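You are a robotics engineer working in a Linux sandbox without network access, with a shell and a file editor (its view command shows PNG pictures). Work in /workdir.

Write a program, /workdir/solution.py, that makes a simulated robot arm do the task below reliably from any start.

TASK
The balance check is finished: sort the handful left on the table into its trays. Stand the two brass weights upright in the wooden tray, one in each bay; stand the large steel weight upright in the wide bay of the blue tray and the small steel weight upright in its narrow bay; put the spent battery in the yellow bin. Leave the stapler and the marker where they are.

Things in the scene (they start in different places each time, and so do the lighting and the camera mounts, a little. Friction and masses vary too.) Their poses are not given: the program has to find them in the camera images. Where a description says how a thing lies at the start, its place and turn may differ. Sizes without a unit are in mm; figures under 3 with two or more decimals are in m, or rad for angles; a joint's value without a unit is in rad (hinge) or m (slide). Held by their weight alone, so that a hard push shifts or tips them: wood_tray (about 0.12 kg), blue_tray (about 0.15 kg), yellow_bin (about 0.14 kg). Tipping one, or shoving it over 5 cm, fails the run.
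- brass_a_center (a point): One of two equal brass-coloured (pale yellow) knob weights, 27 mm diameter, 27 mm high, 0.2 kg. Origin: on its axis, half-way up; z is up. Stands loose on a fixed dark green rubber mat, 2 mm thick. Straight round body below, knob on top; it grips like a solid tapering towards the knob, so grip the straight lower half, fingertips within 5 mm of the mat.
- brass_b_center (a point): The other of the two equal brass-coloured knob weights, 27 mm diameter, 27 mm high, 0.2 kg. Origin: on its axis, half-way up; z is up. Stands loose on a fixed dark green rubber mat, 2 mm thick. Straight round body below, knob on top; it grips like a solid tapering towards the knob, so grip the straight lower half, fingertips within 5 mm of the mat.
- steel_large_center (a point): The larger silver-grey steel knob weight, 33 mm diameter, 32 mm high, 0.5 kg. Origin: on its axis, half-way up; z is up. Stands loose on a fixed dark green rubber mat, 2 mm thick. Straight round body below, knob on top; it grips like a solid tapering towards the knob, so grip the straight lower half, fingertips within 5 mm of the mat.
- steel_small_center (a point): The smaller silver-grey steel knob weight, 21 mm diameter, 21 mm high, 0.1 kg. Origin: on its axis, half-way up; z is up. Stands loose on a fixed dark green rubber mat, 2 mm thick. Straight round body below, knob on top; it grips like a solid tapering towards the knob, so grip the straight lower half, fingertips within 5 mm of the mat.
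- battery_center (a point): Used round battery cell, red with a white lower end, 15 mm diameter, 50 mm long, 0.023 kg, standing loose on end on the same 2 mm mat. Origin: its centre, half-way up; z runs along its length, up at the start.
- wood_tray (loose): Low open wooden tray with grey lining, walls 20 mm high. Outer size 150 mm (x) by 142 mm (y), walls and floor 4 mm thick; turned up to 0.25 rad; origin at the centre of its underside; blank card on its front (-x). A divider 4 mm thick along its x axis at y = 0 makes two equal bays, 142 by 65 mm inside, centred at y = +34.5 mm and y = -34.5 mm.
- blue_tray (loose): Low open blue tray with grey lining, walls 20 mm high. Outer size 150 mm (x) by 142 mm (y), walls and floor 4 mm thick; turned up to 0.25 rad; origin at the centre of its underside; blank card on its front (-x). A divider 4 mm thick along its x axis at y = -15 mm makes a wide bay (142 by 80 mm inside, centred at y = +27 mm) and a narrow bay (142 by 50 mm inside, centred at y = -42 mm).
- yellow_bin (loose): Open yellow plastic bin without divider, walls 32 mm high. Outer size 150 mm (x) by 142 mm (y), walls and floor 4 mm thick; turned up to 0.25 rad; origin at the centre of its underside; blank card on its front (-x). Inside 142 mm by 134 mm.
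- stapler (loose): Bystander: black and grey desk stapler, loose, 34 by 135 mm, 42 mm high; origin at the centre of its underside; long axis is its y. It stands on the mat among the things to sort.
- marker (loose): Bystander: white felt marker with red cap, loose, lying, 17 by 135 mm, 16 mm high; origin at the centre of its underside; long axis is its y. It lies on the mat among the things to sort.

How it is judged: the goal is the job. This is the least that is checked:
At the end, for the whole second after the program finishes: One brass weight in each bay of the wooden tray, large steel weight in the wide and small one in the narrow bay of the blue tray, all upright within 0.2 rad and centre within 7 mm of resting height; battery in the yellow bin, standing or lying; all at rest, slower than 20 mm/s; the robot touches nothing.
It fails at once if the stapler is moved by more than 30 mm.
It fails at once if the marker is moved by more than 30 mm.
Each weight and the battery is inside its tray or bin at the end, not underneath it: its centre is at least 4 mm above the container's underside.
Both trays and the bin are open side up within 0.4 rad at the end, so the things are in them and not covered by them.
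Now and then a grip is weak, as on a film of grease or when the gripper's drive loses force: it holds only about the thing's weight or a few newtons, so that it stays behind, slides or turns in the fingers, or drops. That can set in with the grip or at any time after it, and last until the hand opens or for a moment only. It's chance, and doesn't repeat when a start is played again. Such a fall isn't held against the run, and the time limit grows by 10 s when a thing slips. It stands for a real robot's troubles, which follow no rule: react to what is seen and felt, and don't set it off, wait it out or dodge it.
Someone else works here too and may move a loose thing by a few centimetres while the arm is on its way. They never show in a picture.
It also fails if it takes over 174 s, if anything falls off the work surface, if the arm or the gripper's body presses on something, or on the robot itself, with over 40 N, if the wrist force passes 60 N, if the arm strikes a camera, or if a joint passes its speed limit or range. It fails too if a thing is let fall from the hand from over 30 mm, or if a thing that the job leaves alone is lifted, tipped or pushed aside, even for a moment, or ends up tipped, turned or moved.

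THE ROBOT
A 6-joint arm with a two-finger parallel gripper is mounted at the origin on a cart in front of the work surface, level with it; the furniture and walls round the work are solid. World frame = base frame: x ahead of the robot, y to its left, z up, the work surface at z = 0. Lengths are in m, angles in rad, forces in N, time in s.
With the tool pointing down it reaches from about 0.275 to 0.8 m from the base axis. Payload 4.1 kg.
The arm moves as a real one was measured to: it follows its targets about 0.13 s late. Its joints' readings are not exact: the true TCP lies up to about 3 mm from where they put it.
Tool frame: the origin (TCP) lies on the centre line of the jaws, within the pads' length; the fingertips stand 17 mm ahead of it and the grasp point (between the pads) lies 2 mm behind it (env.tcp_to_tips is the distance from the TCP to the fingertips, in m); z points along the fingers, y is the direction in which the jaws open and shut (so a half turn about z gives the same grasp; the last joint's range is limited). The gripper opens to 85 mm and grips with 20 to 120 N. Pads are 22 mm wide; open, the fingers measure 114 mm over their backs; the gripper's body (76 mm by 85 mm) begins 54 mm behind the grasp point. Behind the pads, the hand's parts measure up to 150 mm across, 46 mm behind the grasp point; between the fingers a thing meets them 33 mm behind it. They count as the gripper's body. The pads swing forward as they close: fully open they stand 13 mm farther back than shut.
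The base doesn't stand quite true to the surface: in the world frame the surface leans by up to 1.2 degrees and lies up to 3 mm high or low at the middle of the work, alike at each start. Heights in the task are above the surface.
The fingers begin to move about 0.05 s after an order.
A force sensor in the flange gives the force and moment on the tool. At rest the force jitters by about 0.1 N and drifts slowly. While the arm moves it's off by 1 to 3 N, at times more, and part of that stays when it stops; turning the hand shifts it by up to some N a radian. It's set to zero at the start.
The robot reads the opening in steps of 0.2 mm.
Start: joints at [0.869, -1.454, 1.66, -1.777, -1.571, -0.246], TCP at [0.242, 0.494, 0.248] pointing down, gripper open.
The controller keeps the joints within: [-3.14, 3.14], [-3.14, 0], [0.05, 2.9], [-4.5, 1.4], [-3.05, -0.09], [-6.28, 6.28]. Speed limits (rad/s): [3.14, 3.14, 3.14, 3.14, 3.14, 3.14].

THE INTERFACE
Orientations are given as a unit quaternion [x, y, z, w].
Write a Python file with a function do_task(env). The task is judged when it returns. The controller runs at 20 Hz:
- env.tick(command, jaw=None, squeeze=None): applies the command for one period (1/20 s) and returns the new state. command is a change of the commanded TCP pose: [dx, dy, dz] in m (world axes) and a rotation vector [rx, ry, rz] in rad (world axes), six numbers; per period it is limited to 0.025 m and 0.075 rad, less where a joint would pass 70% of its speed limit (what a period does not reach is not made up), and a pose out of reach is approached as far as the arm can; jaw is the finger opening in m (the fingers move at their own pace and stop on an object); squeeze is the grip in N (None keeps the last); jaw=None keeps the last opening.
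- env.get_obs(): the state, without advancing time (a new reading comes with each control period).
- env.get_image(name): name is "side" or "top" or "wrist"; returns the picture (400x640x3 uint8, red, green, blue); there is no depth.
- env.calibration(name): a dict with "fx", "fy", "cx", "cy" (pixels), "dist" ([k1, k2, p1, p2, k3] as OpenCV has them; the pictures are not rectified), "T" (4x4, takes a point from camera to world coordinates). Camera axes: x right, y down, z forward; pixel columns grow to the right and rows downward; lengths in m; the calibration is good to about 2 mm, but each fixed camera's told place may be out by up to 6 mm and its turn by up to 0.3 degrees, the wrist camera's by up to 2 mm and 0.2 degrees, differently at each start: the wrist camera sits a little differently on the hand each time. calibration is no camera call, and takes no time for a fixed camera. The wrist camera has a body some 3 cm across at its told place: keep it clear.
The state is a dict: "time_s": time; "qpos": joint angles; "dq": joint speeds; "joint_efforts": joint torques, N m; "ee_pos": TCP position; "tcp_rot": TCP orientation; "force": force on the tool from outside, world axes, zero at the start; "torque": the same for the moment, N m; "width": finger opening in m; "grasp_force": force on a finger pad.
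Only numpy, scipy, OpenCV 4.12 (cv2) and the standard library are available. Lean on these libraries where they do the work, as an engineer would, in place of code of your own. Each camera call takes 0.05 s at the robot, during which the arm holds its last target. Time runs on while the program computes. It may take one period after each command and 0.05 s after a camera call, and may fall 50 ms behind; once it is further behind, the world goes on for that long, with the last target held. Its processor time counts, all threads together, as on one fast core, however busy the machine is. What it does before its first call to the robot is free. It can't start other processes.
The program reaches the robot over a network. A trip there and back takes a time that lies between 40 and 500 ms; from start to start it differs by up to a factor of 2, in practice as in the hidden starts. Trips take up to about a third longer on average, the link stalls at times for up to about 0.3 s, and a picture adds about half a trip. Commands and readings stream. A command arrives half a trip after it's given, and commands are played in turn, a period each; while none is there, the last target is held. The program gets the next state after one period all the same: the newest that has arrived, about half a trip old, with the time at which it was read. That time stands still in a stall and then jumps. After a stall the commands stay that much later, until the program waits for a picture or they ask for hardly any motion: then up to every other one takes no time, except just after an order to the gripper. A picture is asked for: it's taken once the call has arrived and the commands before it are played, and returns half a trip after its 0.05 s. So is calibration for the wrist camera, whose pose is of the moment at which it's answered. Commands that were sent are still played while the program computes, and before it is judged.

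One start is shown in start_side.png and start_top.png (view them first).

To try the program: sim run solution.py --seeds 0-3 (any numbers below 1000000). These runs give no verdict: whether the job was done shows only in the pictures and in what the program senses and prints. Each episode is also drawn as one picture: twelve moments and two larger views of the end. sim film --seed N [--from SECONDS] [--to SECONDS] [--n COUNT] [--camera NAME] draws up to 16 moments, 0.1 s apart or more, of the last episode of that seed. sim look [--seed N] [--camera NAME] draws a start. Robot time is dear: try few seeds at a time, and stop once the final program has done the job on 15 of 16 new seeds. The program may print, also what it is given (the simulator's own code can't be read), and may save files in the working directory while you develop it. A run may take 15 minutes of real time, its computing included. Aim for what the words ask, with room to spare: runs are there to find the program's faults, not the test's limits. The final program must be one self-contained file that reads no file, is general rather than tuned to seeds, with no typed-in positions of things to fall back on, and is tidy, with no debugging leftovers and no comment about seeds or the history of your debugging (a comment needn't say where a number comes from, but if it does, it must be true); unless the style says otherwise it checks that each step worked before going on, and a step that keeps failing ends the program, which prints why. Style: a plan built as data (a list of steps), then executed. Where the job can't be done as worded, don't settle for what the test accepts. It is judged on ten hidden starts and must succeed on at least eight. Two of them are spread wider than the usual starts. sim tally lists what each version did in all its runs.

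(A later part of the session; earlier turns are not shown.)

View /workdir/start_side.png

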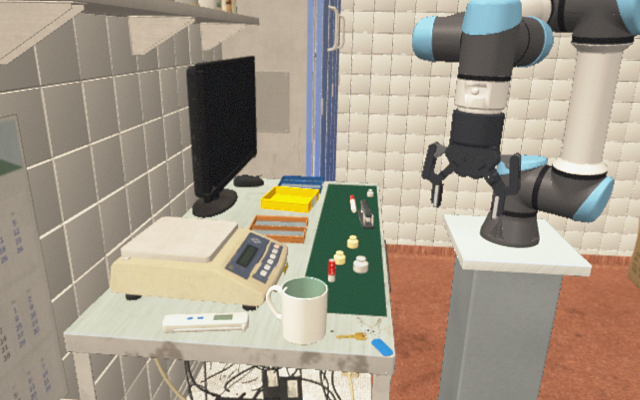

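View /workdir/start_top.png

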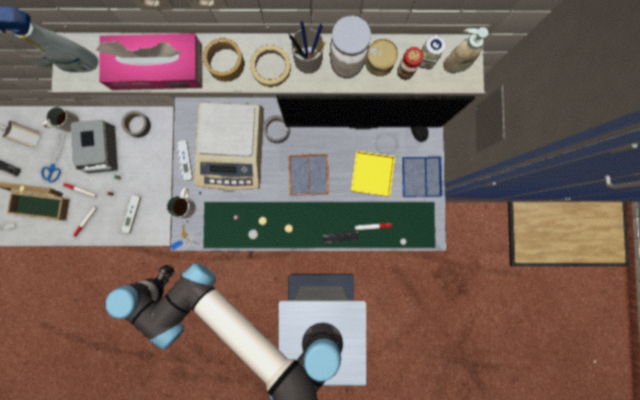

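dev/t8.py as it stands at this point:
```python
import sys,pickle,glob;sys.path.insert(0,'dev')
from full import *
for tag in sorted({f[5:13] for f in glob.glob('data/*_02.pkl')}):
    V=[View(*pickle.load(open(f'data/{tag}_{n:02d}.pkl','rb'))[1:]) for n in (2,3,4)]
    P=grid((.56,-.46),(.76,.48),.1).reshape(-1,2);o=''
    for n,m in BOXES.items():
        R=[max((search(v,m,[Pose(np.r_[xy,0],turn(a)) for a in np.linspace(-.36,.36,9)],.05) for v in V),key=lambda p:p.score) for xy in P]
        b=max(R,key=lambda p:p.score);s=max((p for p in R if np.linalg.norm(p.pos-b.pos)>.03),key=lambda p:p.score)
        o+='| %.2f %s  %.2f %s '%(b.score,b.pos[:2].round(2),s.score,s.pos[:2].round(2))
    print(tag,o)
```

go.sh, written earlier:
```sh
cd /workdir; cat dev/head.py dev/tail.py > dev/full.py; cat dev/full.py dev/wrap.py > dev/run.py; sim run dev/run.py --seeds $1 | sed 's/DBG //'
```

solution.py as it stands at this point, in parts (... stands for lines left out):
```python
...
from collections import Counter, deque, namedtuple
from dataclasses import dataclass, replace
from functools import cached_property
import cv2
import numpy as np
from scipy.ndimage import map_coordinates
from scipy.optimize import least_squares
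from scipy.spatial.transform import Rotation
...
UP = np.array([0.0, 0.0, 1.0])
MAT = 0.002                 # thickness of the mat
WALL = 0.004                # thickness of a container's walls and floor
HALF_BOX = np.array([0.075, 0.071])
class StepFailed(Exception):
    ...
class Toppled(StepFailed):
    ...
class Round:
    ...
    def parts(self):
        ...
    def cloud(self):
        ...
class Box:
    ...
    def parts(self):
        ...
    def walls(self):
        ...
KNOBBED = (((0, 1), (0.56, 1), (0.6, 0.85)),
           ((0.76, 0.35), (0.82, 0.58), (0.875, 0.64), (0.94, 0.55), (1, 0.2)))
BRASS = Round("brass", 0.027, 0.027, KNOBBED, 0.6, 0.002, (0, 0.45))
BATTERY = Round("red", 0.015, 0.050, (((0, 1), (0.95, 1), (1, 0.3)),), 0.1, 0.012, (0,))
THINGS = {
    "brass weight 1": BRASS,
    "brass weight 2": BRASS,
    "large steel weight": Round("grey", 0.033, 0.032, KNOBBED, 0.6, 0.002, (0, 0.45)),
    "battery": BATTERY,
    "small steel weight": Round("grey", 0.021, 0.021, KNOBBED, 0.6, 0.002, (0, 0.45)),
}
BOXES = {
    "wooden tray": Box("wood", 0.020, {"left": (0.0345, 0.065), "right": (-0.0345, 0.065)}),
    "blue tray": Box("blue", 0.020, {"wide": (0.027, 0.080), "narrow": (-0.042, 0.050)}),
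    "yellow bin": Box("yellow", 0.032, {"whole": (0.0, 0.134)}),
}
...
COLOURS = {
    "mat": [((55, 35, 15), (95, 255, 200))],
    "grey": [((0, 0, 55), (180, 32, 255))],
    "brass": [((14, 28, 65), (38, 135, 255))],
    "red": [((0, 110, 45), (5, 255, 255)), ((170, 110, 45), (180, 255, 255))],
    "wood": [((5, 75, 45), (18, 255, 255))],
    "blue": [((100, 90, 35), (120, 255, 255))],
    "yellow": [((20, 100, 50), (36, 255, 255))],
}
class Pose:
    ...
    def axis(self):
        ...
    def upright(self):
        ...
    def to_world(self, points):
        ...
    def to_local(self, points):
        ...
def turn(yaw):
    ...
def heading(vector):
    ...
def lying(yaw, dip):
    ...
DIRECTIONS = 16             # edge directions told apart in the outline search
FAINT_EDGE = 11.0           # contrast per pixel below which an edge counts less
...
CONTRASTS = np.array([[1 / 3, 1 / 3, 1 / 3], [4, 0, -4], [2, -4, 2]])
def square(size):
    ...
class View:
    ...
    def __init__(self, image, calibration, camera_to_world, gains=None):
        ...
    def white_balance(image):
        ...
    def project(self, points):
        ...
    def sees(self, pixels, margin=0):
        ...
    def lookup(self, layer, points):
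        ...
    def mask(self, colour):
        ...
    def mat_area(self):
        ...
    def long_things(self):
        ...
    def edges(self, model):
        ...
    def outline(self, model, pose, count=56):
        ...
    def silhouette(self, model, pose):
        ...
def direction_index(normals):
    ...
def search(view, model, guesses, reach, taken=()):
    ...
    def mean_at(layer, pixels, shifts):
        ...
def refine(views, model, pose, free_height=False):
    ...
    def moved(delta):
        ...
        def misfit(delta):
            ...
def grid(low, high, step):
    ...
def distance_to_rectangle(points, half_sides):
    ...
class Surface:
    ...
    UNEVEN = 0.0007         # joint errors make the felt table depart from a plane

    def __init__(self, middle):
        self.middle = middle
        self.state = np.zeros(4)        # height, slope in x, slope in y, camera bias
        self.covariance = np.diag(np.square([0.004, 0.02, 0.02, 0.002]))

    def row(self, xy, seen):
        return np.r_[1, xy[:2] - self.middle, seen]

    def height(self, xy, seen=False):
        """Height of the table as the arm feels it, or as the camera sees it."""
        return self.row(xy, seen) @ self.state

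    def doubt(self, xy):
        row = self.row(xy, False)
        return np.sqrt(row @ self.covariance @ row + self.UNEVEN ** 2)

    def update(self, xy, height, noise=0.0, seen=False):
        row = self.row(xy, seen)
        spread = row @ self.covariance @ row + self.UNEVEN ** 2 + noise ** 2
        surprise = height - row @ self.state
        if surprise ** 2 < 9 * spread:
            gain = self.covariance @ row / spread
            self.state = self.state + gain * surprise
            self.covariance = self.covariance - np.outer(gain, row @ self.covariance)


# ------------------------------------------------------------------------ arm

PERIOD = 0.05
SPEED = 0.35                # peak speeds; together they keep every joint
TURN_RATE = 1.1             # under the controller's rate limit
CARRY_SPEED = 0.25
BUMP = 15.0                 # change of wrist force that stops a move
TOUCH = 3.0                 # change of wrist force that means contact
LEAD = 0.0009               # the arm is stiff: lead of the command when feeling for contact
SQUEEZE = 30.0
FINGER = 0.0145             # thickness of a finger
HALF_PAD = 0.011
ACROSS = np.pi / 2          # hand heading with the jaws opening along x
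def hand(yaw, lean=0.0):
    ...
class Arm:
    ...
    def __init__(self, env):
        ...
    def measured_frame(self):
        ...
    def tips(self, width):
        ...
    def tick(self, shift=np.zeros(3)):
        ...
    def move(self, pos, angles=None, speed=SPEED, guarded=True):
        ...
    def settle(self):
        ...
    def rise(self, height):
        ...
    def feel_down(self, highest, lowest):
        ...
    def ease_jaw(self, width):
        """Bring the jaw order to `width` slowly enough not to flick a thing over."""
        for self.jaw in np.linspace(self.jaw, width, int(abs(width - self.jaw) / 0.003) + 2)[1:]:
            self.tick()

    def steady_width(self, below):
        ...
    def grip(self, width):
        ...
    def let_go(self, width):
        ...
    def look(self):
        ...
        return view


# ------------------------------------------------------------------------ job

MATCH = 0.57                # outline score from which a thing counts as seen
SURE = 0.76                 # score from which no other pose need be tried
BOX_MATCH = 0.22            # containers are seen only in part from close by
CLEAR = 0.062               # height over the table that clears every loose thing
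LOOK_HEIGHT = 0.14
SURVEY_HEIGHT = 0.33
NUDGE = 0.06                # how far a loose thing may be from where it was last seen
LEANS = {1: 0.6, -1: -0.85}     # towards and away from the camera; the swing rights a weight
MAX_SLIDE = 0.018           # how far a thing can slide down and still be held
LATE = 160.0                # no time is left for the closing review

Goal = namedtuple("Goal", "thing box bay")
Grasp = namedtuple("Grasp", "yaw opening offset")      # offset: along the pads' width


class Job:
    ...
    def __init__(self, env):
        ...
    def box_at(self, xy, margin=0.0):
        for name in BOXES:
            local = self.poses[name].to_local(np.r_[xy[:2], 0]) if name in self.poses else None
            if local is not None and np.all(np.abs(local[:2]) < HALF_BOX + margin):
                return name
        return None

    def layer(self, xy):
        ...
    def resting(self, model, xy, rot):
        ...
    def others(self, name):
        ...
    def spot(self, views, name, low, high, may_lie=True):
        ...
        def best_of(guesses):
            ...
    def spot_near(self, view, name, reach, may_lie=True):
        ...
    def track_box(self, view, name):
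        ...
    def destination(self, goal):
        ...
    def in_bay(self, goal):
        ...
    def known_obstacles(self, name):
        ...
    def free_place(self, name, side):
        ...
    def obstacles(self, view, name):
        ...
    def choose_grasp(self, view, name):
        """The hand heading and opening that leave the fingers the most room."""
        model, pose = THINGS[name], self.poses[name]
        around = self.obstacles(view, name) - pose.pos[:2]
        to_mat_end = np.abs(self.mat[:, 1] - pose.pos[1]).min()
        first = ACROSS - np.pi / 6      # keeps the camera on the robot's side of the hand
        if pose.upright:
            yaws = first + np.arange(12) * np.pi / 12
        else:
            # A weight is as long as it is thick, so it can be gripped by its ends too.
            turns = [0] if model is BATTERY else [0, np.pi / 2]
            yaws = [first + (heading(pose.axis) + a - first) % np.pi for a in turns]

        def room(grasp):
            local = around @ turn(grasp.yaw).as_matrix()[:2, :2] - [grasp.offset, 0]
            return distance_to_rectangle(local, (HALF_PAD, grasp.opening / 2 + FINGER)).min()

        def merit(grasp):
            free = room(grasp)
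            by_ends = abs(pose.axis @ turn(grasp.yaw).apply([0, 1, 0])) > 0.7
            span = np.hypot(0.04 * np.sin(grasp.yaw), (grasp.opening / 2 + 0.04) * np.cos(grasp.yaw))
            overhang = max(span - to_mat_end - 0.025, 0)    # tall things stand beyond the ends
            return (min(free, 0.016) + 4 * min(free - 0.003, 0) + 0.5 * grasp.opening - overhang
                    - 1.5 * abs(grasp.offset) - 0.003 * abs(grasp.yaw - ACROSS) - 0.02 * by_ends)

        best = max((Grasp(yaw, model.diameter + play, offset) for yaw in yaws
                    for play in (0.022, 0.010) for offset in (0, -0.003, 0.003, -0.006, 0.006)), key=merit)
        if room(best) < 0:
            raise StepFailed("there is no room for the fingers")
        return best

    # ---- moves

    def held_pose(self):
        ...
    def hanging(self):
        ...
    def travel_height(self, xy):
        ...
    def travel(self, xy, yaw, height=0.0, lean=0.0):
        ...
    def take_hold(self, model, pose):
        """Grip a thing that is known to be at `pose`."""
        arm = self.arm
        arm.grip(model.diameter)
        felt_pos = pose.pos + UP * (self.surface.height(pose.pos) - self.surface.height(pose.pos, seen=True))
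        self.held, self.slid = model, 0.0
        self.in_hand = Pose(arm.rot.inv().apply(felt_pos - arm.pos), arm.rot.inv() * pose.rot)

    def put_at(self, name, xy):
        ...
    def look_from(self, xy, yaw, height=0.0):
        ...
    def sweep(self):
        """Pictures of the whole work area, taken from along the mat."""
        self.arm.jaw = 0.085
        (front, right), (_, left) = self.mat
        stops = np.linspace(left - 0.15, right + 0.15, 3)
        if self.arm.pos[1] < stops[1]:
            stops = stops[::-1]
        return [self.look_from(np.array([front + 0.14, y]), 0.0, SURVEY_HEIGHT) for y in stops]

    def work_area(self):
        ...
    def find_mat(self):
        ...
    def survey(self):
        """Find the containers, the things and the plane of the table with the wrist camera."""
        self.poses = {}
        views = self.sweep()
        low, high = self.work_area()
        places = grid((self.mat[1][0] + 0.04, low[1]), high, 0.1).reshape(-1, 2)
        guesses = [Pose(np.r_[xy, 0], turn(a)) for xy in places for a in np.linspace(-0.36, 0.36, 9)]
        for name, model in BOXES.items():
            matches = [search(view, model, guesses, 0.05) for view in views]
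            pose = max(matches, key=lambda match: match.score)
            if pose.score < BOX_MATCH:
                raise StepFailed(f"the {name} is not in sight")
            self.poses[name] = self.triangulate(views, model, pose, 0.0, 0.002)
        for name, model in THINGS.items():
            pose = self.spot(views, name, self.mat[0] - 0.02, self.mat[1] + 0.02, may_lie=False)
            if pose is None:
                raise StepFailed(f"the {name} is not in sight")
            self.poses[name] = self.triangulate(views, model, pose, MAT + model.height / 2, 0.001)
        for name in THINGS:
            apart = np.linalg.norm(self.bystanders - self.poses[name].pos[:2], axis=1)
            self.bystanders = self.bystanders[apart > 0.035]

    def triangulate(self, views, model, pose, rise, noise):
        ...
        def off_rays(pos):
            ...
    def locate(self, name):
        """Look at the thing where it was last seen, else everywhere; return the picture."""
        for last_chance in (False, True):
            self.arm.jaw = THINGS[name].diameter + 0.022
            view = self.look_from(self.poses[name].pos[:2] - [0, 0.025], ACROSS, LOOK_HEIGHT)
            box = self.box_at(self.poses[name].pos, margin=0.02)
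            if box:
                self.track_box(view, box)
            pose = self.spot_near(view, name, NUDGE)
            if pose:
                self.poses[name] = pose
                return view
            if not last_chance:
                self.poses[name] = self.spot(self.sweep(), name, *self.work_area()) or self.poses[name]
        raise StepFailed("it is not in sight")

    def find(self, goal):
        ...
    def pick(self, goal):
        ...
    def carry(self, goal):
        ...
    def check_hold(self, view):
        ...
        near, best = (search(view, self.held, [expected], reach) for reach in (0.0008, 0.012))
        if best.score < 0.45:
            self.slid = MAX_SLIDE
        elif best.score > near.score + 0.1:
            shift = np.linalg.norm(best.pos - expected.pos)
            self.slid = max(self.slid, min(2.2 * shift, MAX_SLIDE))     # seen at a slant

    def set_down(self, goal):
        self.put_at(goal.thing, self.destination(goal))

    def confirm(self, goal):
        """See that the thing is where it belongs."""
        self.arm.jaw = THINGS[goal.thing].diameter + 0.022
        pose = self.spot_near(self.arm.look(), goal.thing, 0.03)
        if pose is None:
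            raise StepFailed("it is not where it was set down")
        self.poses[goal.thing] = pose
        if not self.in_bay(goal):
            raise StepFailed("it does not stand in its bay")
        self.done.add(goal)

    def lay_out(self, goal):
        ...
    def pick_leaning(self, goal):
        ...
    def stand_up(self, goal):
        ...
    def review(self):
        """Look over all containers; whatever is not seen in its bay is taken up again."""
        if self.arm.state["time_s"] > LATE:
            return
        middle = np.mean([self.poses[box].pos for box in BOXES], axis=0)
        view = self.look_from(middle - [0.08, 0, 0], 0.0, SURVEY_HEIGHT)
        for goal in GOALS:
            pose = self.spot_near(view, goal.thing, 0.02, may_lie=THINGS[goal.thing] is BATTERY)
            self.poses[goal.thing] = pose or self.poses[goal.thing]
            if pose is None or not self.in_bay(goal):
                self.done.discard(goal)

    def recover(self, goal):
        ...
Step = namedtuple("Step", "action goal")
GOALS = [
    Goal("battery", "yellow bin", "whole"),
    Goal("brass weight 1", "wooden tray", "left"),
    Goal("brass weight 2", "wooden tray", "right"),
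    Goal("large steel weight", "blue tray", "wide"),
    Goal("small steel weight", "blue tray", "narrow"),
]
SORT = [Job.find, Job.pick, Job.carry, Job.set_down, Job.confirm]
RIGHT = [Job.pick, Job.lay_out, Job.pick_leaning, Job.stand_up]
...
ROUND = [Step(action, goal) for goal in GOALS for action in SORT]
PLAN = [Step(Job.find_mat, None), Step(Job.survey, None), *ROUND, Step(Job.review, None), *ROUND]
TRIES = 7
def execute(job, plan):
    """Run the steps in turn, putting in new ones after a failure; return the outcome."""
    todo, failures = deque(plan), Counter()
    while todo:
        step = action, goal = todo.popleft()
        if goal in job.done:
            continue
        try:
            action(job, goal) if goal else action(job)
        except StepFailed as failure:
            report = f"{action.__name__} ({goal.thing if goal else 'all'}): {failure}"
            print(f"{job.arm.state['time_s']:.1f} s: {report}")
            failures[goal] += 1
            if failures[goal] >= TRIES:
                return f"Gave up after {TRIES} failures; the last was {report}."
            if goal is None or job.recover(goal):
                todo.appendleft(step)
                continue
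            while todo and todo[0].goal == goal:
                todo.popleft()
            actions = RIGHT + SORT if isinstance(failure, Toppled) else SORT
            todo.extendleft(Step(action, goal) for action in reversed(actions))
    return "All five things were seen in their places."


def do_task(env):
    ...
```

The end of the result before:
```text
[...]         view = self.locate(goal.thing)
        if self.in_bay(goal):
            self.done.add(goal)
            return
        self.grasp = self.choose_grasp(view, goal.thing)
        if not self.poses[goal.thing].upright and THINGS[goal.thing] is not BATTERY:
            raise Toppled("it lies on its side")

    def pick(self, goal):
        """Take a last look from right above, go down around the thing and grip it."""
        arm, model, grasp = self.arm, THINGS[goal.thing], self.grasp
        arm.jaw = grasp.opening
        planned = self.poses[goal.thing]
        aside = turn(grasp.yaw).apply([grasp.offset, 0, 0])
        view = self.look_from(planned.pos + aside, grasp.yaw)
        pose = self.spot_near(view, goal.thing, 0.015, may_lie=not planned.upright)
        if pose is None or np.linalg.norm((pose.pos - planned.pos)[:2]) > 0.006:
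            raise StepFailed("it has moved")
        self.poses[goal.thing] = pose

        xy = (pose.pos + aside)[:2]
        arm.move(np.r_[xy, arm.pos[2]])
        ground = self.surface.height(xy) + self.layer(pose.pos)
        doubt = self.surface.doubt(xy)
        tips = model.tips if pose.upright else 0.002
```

```bash
cd /workdir; python3 - <<'E'
s=open('dev/tail.py').read()
def sub(a,b):
    global s
    assert a in s,a
    s=s.replace(a,b)
sub("SURVEY_HEIGHT = 0.33","SURVEY_HEIGHT = 0.39")
sub("front + 0.14","front + 0.17")
sub("        guesses = [Pose(np.r_[xy, 0], turn(a)) for xy in places for a in np.linspace(-0.36, 0.36, 9)]","        guesses = [Pose(np.r_[xy, 0], turn(a)) for xy in places for a in np.linspace(-0.4, 0.4, 17)]")
sub("BOX_MATCH = 0.22 ","BOX_MATCH = 0.28 ")
sub("""        view = self.look_from(middle - [0.08, 0, 0], 0.0, SURVEY_HEIGHT)
""","""        view = self.look_from(middle - [0.1, 0, 0], 0.0, SURVEY_HEIGHT)
        for box in BOXES:
            self.track_box(view, box)
""")
sub("""        for self.jaw in np.linspace(self.jaw, width, int(abs(width - self.jaw) / 0.003) + 2)[1:]:
""","""        for order in np.linspace(self.jaw, width, int(abs(width - self.jaw) / 0.003) + 2)[1:]:
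            self.jaw = order
""")
sub("""            action(job, goal) if goal else action(job)
""","""            if goal is None:
                action(job)
            else:
                action(job, goal)
""")
sub("""        for name in BOXES:
            local = self.poses[name].to_local(np.r_[xy[:2], 0]) if name in self.poses else None
            if local is not None and np.all(np.abs(local[:2]) < HALF_BOX + margin):
""","""        for name in BOXES:
            if np.all(np.abs(self.poses[name].to_local(np.r_[xy[:2], 0])[:2]) < HALF_BOX + margin):
""")
sub("""        felt_pos = pose.pos + UP * (self.surface.height(pose.pos) - self.surface.height(pose.pos, seen=True))
""","""        felt_pos = pose.pos - UP * self.surface.camera_bias
""")
sub("""    def row(self""","""    @property
    def camera_bias(self):
        return self.state[3]

    def row(self""")
sub("    def doubt(self, xy):\n","    def doubt(self, xy):\n        \"\"\"Standard deviation of the felt height.\"\"\"\n")
sub("noise=0.0, seen=False):\n","noise=0.0, seen=False):\n        \"\"\"Take in a measured height, unless it is an outlier.\"\"\"\n")
sub("    def set_down(self, goal):\n","    def set_down(self, goal):\n        \"\"\"Stand the thing in its bay.\"\"\"\n")
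sub("# keeps the camera on the robot's side of the hand","# no heading turns the camera towards the monitor")
sub("LATE = 160.0                # no time is left for the closing review","LATE = 160.0                # time from which the closing review is left out")
sub("SPEED = 0.35                # peak speeds; together they keep every joint\nTURN_RATE = 1.1             # under the controller's rate limit\nCARRY_SPEED = 0.25","SPEED = 0.35                # peak speeds, low enough that the controller never cuts a command\nCARRY_SPEED = 0.25\nTURN_RATE = 1.1")
sub("""        best = max((Grasp(yaw, model.diameter + play, offset) for yaw in yaws
                    for play in (0.022, 0.010) for offset in (0, -0.003, 0.003, -0.006, 0.006)), key=merit)
""","""        options = [Grasp(yaw, model.diameter + play, offset) for yaw in yaws
                   for play in (PLAY, 0.010) for offset in (0, -0.003, 0.003, -0.006, 0.006)]
        best = max(options, key=merit)
""")
sub(".diameter + 0.022",".diameter + PLAY")
sub("LEANS = {","PLAY = 0.022                # how much wider than a thing the jaws open, given room\nLEANS = {")
sub("        def merit(grasp):\n","        def merit(grasp):\n            \"\"\"Room counts most; then a wide, centred grip across the sides, with little turning.\"\"\"\n")
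open('dev/tail.py','w').write(s)
E
rm data/*_*.pkl; bash dev/go.sh 10-12 | grep -v -E "^    (box|confirm|touch)"; grep -v '"DBG' dev/full.py > solution.py; python3 dev/t8.py; sed -n '/    def pick(self/,$p' solution.py
```

```text
seed 10: ran (116.27 s, 1.82 s of it while the program computed)
  peaks (forces smoothed over 0.04 s; joint_speed as a share of its limit): {'wrist_N': 19.82, 'joint_speed': 0.39}
  printed:
    rec 1673ca26
    survey 286 [0.56 0.68 0.72 0.9  0.87 0.91 0.79 0.89] [-0.0015  0.0189 -0.0036 -0.0004]
    12.0 pick battery [1.571 0.037 0.    0.715 1.   ]
    inhand 0.59 0.62 0.0
    place [ 0.6194 -0.3103] 0.2 doubt 2.2 slid 0.0
    26.7 pick brass weight 1 [1.571 0.049 0.    0.821 1.   ]
    34.7 s: carry (brass weight 1): it slipped in the fingers
    36.5 pick brass weight 1 [1.571 0.049 0.    0.823 1.   ]
    43.3 s: carry (brass weight 1): it slipped in the fingers
    45.0 pick brass weight 1 [1.571 0.049 0.    0.786 1.   ]
    inhand 0.77 0.77 0.0
    place [ 0.6362 -0.086 ] 0.3 doubt 1.3 slid 0.0
    61.7 pick brass weight 2 [1.571 0.049 0.    0.877 1.   ]
    inhand 0.79 0.79 0.0
    place [ 0.6275 -0.1528] 0.0 doubt 1.1 slid 0.0
    78.7 pick large steel weight [1.571 0.055 0.    0.927 1.   ]
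    inhand 0.68 0.68 0.0
    place [0.6247 0.1247] 0.7 doubt 1.1 slid 0.0
    95.8 pick small steel weight [2.88  0.043 0.    0.92  1.   ]
    inhand 0.7 0.7 0.0
    place [0.6339 0.0575] -0.1 doubt 1.0 slid 0.0
    review battery 0.75
    review brass weight 1 0.93
    review brass weight 2 0.89
    review large steel weight 0.9
    review small steel weight 0.9
    All five things were seen in their places.
    end 114.7167
seed 11: ran (89.37 s, 1.77 s of it while the program computed)
  peaks (forces smoothed over 0.04 s; joint_speed as a share of its limit): {'wrist_N': 18.67, 'joint_speed': 0.41}
  printed:
    rec 15ca25c0
    survey 293 [0.58 0.61 0.88 0.9  0.89 0.92 0.78 0.91] [-0.001   0.0145 -0.0077 -0.0002]
    11.6 pick battery [2.094 0.037 0.    0.744 1.   ]
    inhand 0.62 0.65 0.0
    place [0.6074 0.0767] -0.3 doubt 2.3 slid 0.0
    25.9 pick brass weight 1 [1.571 0.049 0.    0.928 1.   ]
    inhand 0.81 0.81 0.0
    place [ 0.6378 -0.0995] 0.3 doubt 1.5 slid 0.0
    41.8 pick brass weight 2 [1.571 0.049 0.    0.8   1.   ]
    inhand 0.82 0.82 0.0
    place [ 0.6479 -0.1665] 0.6 doubt 1.3 slid 0.0
    57.6 pick large steel weight [1.571 0.055 0.    0.942 1.   ]
    inhand 0.74 0.74 0.0
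    place [ 0.6175 -0.2873] -0.2 doubt 1.1 slid 0.0
    72.7 pick small steel weight [1.571 0.043 0.    0.904 1.   ]
    inhand 0.71 0.71 0.0
    place [ 0.6017 -0.3533] -0.0 doubt 1.0 slid 0.0
    review battery 0.74
    review brass weight 1 0.85
    review brass weight 2 0.86
    review large steel weight 0.88
    review small steel weight 0.83
    All five things were seen in their places.
    end 87.8583
seed 12: ran (96.56 s, 1.81 s of it while the program computed)
  peaks (forces smoothed over 0.04 s; joint_speed as a share of its limit): {'wrist_N': 19.89, 'joint_speed': 0.34}
  printed:
    rec 160234ea
    survey 264 [0.69 0.73 0.74 0.91 0.87 0.92 0.81 0.88] [ 0.0007  0.0165 -0.0026  0.0002]
    11.2 pick battery [1.571 0.037 0.    0.723 1.   ]
    inhand 0.62 0.64 0.0
    place [ 0.6181 -0.2651] 0.4 doubt 2.3 slid 0.0
    26.0 pick brass weight 1 [1.571 0.049 0.    0.926 1.   ]
    inhand 0.8 0.8 0.0
    place [0.6263 0.1605] 0.6 doubt 1.8 slid 0.0
    45.0 pick brass weight 2 [1.571 0.049 0.    0.826 1.   ]
    inhand 0.77 0.77 0.0
    place [0.6139 0.0943] 0.3 doubt 1.2 slid 0.0
    61.1 pick large steel weight [1.571 0.055 0.    0.92  1.   ]
    inhand 0.74 0.74 0.0
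    place [ 0.6215 -0.044 ] 0.3 doubt 1.1 slid 0.0
    76.8 pick small steel weight [2.618 0.043 0.    0.923 1.   ]
    inhand 0.71 0.71 0.0
    place [ 0.609  -0.1104] -0.1 doubt 1.0 slid 0.0
    review battery 0.72
    review brass weight 1 0.87
    review brass weight 2 0.91
    review large steel weight 0.91
    review small steel weight 0.89
    All five things were seen in their places.
    end 95.0083
seed 10 drawn, picture: /workdir/pics/film_26_10.png
seed 11 drawn, picture: /workdir/pics/film_26_11.png
seed 12 drawn, picture: /workdir/pics/film_26_12.png
3 run
15ca25c0 | 0.48 [ 0.66 -0.13]  0.31 [ 0.65 -0.07] | 0.67 [ 0.62 -0.32]  0.36 [ 0.64 -0.27] | 0.83 [0.61 0.08]  0.34 [0.66 0.08] 
160234ea | 0.70 [0.63 0.13]  0.42 [0.62 0.06] | 0.79 [ 0.63 -0.07]  0.36 [ 0.61 -0.16] | 0.74 [ 0.63 -0.27]  0.20 [ 0.62 -0.35] 
1673ca26 | 0.52 [ 0.65 -0.12]  0.34 [ 0.64 -0.18] | 0.63 [0.64 0.11]  0.29 [0.66 0.01] | 0.72 [ 0.64 -0.31]  0.29 [ 0.64 -0.28] 
    def pick(self, goal):
        """Take a last look from right above, go down around the thing and grip it."""
        arm, model, grasp = self.arm, THINGS[goal.thing], self.grasp
        arm.jaw = grasp.opening
        planned = self.poses[goal.thing]
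        aside = turn(grasp.yaw).apply([grasp.offset, 0, 0])
        view = self.look_from(planned.pos + aside, grasp.yaw)
        pose = self.spot_near(view, goal.thing, 0.015, may_lie=not planned.upright)
        if pose is None or np.linalg.norm((pose.pos - planned.pos)[:2]) > 0.006:
            raise StepFailed("it has moved")
        self.poses[goal.thing] = pose

        xy = (pose.pos + aside)[:2]
        arm.move(np.r_[xy, arm.pos[2]])
        ground = self.surface.height(xy) + self.layer(pose.pos)
        doubt = self.surface.doubt(xy)
        tips = model.tips if pose.upright else 0.002
        feel = tips < 0.003 + 3 * doubt
        if feel:
            touching = ground + arm.tips(grasp.opening)
            felt = arm.feel_down(touching + 0.0015 + 2.5 * doubt, touching - 0.005 - 3 * doubt)
            if felt is None:
                raise StepFailed("the fingers felt no table")
            self.surface.update(xy, self.surface.height(xy) + felt - touching)
            ground += felt - touching
        arm.move(np.r_[xy, ground + tips + arm.tips(model.diameter)], speed=0.12, guarded=not feel)
        self.take_hold(model, self.resting(model, pose.pos, pose.rot))

    def carry(self, goal):
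        """Bring the thing over its bay, following the container if that has moved."""
        height = 0.0
        for _ in range(4):
            target = self.destination(goal)
            yaw = heading(self.poses[goal.box].rot.apply([1, 0, 0])) + ACROSS
            view = self.look_from(target, yaw, height)
            seen = self.track_box(view, goal.box)
            if seen and not height and np.linalg.norm(self.destination(goal) - target) < 0.01:
                self.check_hold(view)
                return
            height = 0.0 if seen else 0.2
        raise StepFailed(f"the {goal.box} is not in sight")

    def check_hold(self, view):
        """Allow for the thing having slid or turned, judged by its shift in the picture."""
        expected = self.held_pose()
        near, best = (search(view, self.held, [expected], reach) for reach in (0.0008, 0.012))
        if best.score < 0.45:
            self.slid = MAX_SLIDE
        elif best.score > near.score + 0.1:
            shift = np.linalg.norm(best.pos - expected.pos)
            self.slid = max(self.slid, min(2.2 * shift, MAX_SLIDE))     # seen at a slant

    def set_down(self, goal):
        """Stand the thing in its bay."""
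        self.put_at(goal.thing, self.destination(goal))

    def confirm(self, goal):
        """See that the thing is where it belongs."""
        self.arm.jaw = THINGS[goal.thing].diameter + PLAY
        pose = self.spot_near(self.arm.look(), goal.thing, 0.03)
        if pose is None:
            raise StepFailed("it is not where it was set down")
        self.poses[goal.thing] = pose
        if not self.in_bay(goal):
            raise StepFailed("it does not stand in its bay")
        self.done.add(goal)

    def lay_out(self, goal):
        """Put a toppled weight on a free part of the mat, its axis along the mat."""
        yaw = ACROSS if abs(self.in_hand.axis[0]) > 0.5 else ACROSS + np.pi / 2
        side = np.sign(hand(yaw).apply(self.in_hand.axis)[1])
        xy = self.free_place(goal.thing, side)
        self.travel(xy, yaw)
        self.put_at(goal.thing, xy)

    def pick_leaning(self, goal):
        """Grip a toppled weight by its straight part, the hand leant over its knob."""
        arm, model = self.arm, THINGS[goal.thing]
        self.locate(goal.thing)
        pose = self.poses[goal.thing]
        if abs(pose.axis[1]) < 0.7:
            raise StepFailed("it does not lie along the mat")
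        yaw, lean = heading(pose.axis) % np.pi, LEANS[np.sign(pose.axis[1])]
        tips = pose.pos - 0.3 * model.height * pose.axis
        tips[2] = self.surface.height(tips) + self.layer(tips) + HALF_PAD * np.sin(abs(lean)) + 0.002
        tcp = tips - hand(yaw, lean).apply(UP) * arm.tips(model.diameter)
        self.travel(tcp, yaw, lean=lean)
        arm.move(tcp, speed=0.08)
        self.take_hold(model, pose)

    def stand_up(self, goal):
        """Lean the hand the other way, which rights the weight, and stand it on the mat."""
        side = -np.sign(self.in_hand.axis[0])
        xy = self.free_place(goal.thing, side)
        self.travel(xy, ACROSS, lean=LEANS[side])
        self.put_at(goal.thing, xy)

    def review(self):
        """Look over all containers; whatever is not seen in its bay is taken up again."""
        if self.arm.state["time_s"] > LATE:
            return
        middle = np.mean([self.poses[box].pos for box in BOXES], axis=0)
        view = self.look_from(middle - [0.1, 0, 0], 0.0, SURVEY_HEIGHT)
        for box in BOXES:
            self.track_box(view, box)
        for goal in GOALS:
            pose = self.spot_near(view, goal.thing, 0.02, may_lie=THINGS[goal.thing] is BATTERY)
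            self.poses[goal.thing] = pose or self.poses[goal.thing]
            if pose is None or not self.in_bay(goal):
                self.done.discard(goal)

    def recover(self, goal):
        """After a failure, go up clear of everything; say whether the thing is still held."""
        arm = self.arm
        if self.held and arm.held_width is None:
            self.poses[goal.thing] = replace(self.poses[goal.thing], pos=np.array(arm.state["ee_pos"]))
            width = arm.steady_width(0.085)
            if width > 0.4 * self.held.diameter:
                arm.held_width, self.slid = width, MAX_SLIDE
            else:
                self.held, self.slid = None, 0.0
        width, arm.held_width = arm.held_width, None
        arm.rise(self.travel_height(arm.pos))
        arm.held_width = width
        return self.held is not None


# ----------------------------------------------------------------------- plan

Step = namedtuple("Step", "action goal")

GOALS = [
    Goal("battery", "yellow bin", "whole"),
    Goal("brass weight 1", "wooden tray", "left"),
    Goal("brass weight 2", "wooden tray", "right"),
    Goal("large steel weight", "blue tray", "wide"),
    Goal("small steel weight", "blue tray", "narrow"),
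]
SORT = [Job.find, Job.pick, Job.carry, Job.set_down, Job.confirm]
RIGHT = [Job.pick, Job.lay_out, Job.pick_leaning, Job.stand_up]

# Steps for a thing already seen in its bay are skipped, so the second round
# handles only what the review calls into doubt.
ROUND = [Step(action, goal) for goal in GOALS for action in SORT]
PLAN = [Step(Job.find_mat, None), Step(Job.survey, None), *ROUND, Step(Job.review, None), *ROUND]
TRIES = 7


def execute(job, plan):
    """Run the steps in turn, putting in new ones after a failure; return the outcome."""
    todo, failures = deque(plan), Counter()
    while todo:
        step = action, goal = todo.popleft()
        if goal in job.done:
            continue
        try:
            if goal is None:
                action(job)
            else:
                action(job, goal)
        except StepFailed as failure:
            report = f"{action.__name__} ({goal.thing if goal else 'all'}): {failure}"
            print(f"{job.arm.state['time_s']:.1f} s: {report}")
            failures[goal] += 1
            if failures[goal] >= TRIES:
                return f"Gave up after {TRIES} failures; the last was {report}."
            if goal is None or job.recover(goal):
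                todo.appendleft(step)
                continue
            while todo and todo[0].goal == goal:
                todo.popleft()
            actions = RIGHT + SORT if isinstance(failure, Toppled) else SORT
            todo.extendleft(Step(action, goal) for action in reversed(actions))
    return "All five things were seen in their places."


def do_task(env):
    print(execute(Job(env), PLAN))
```

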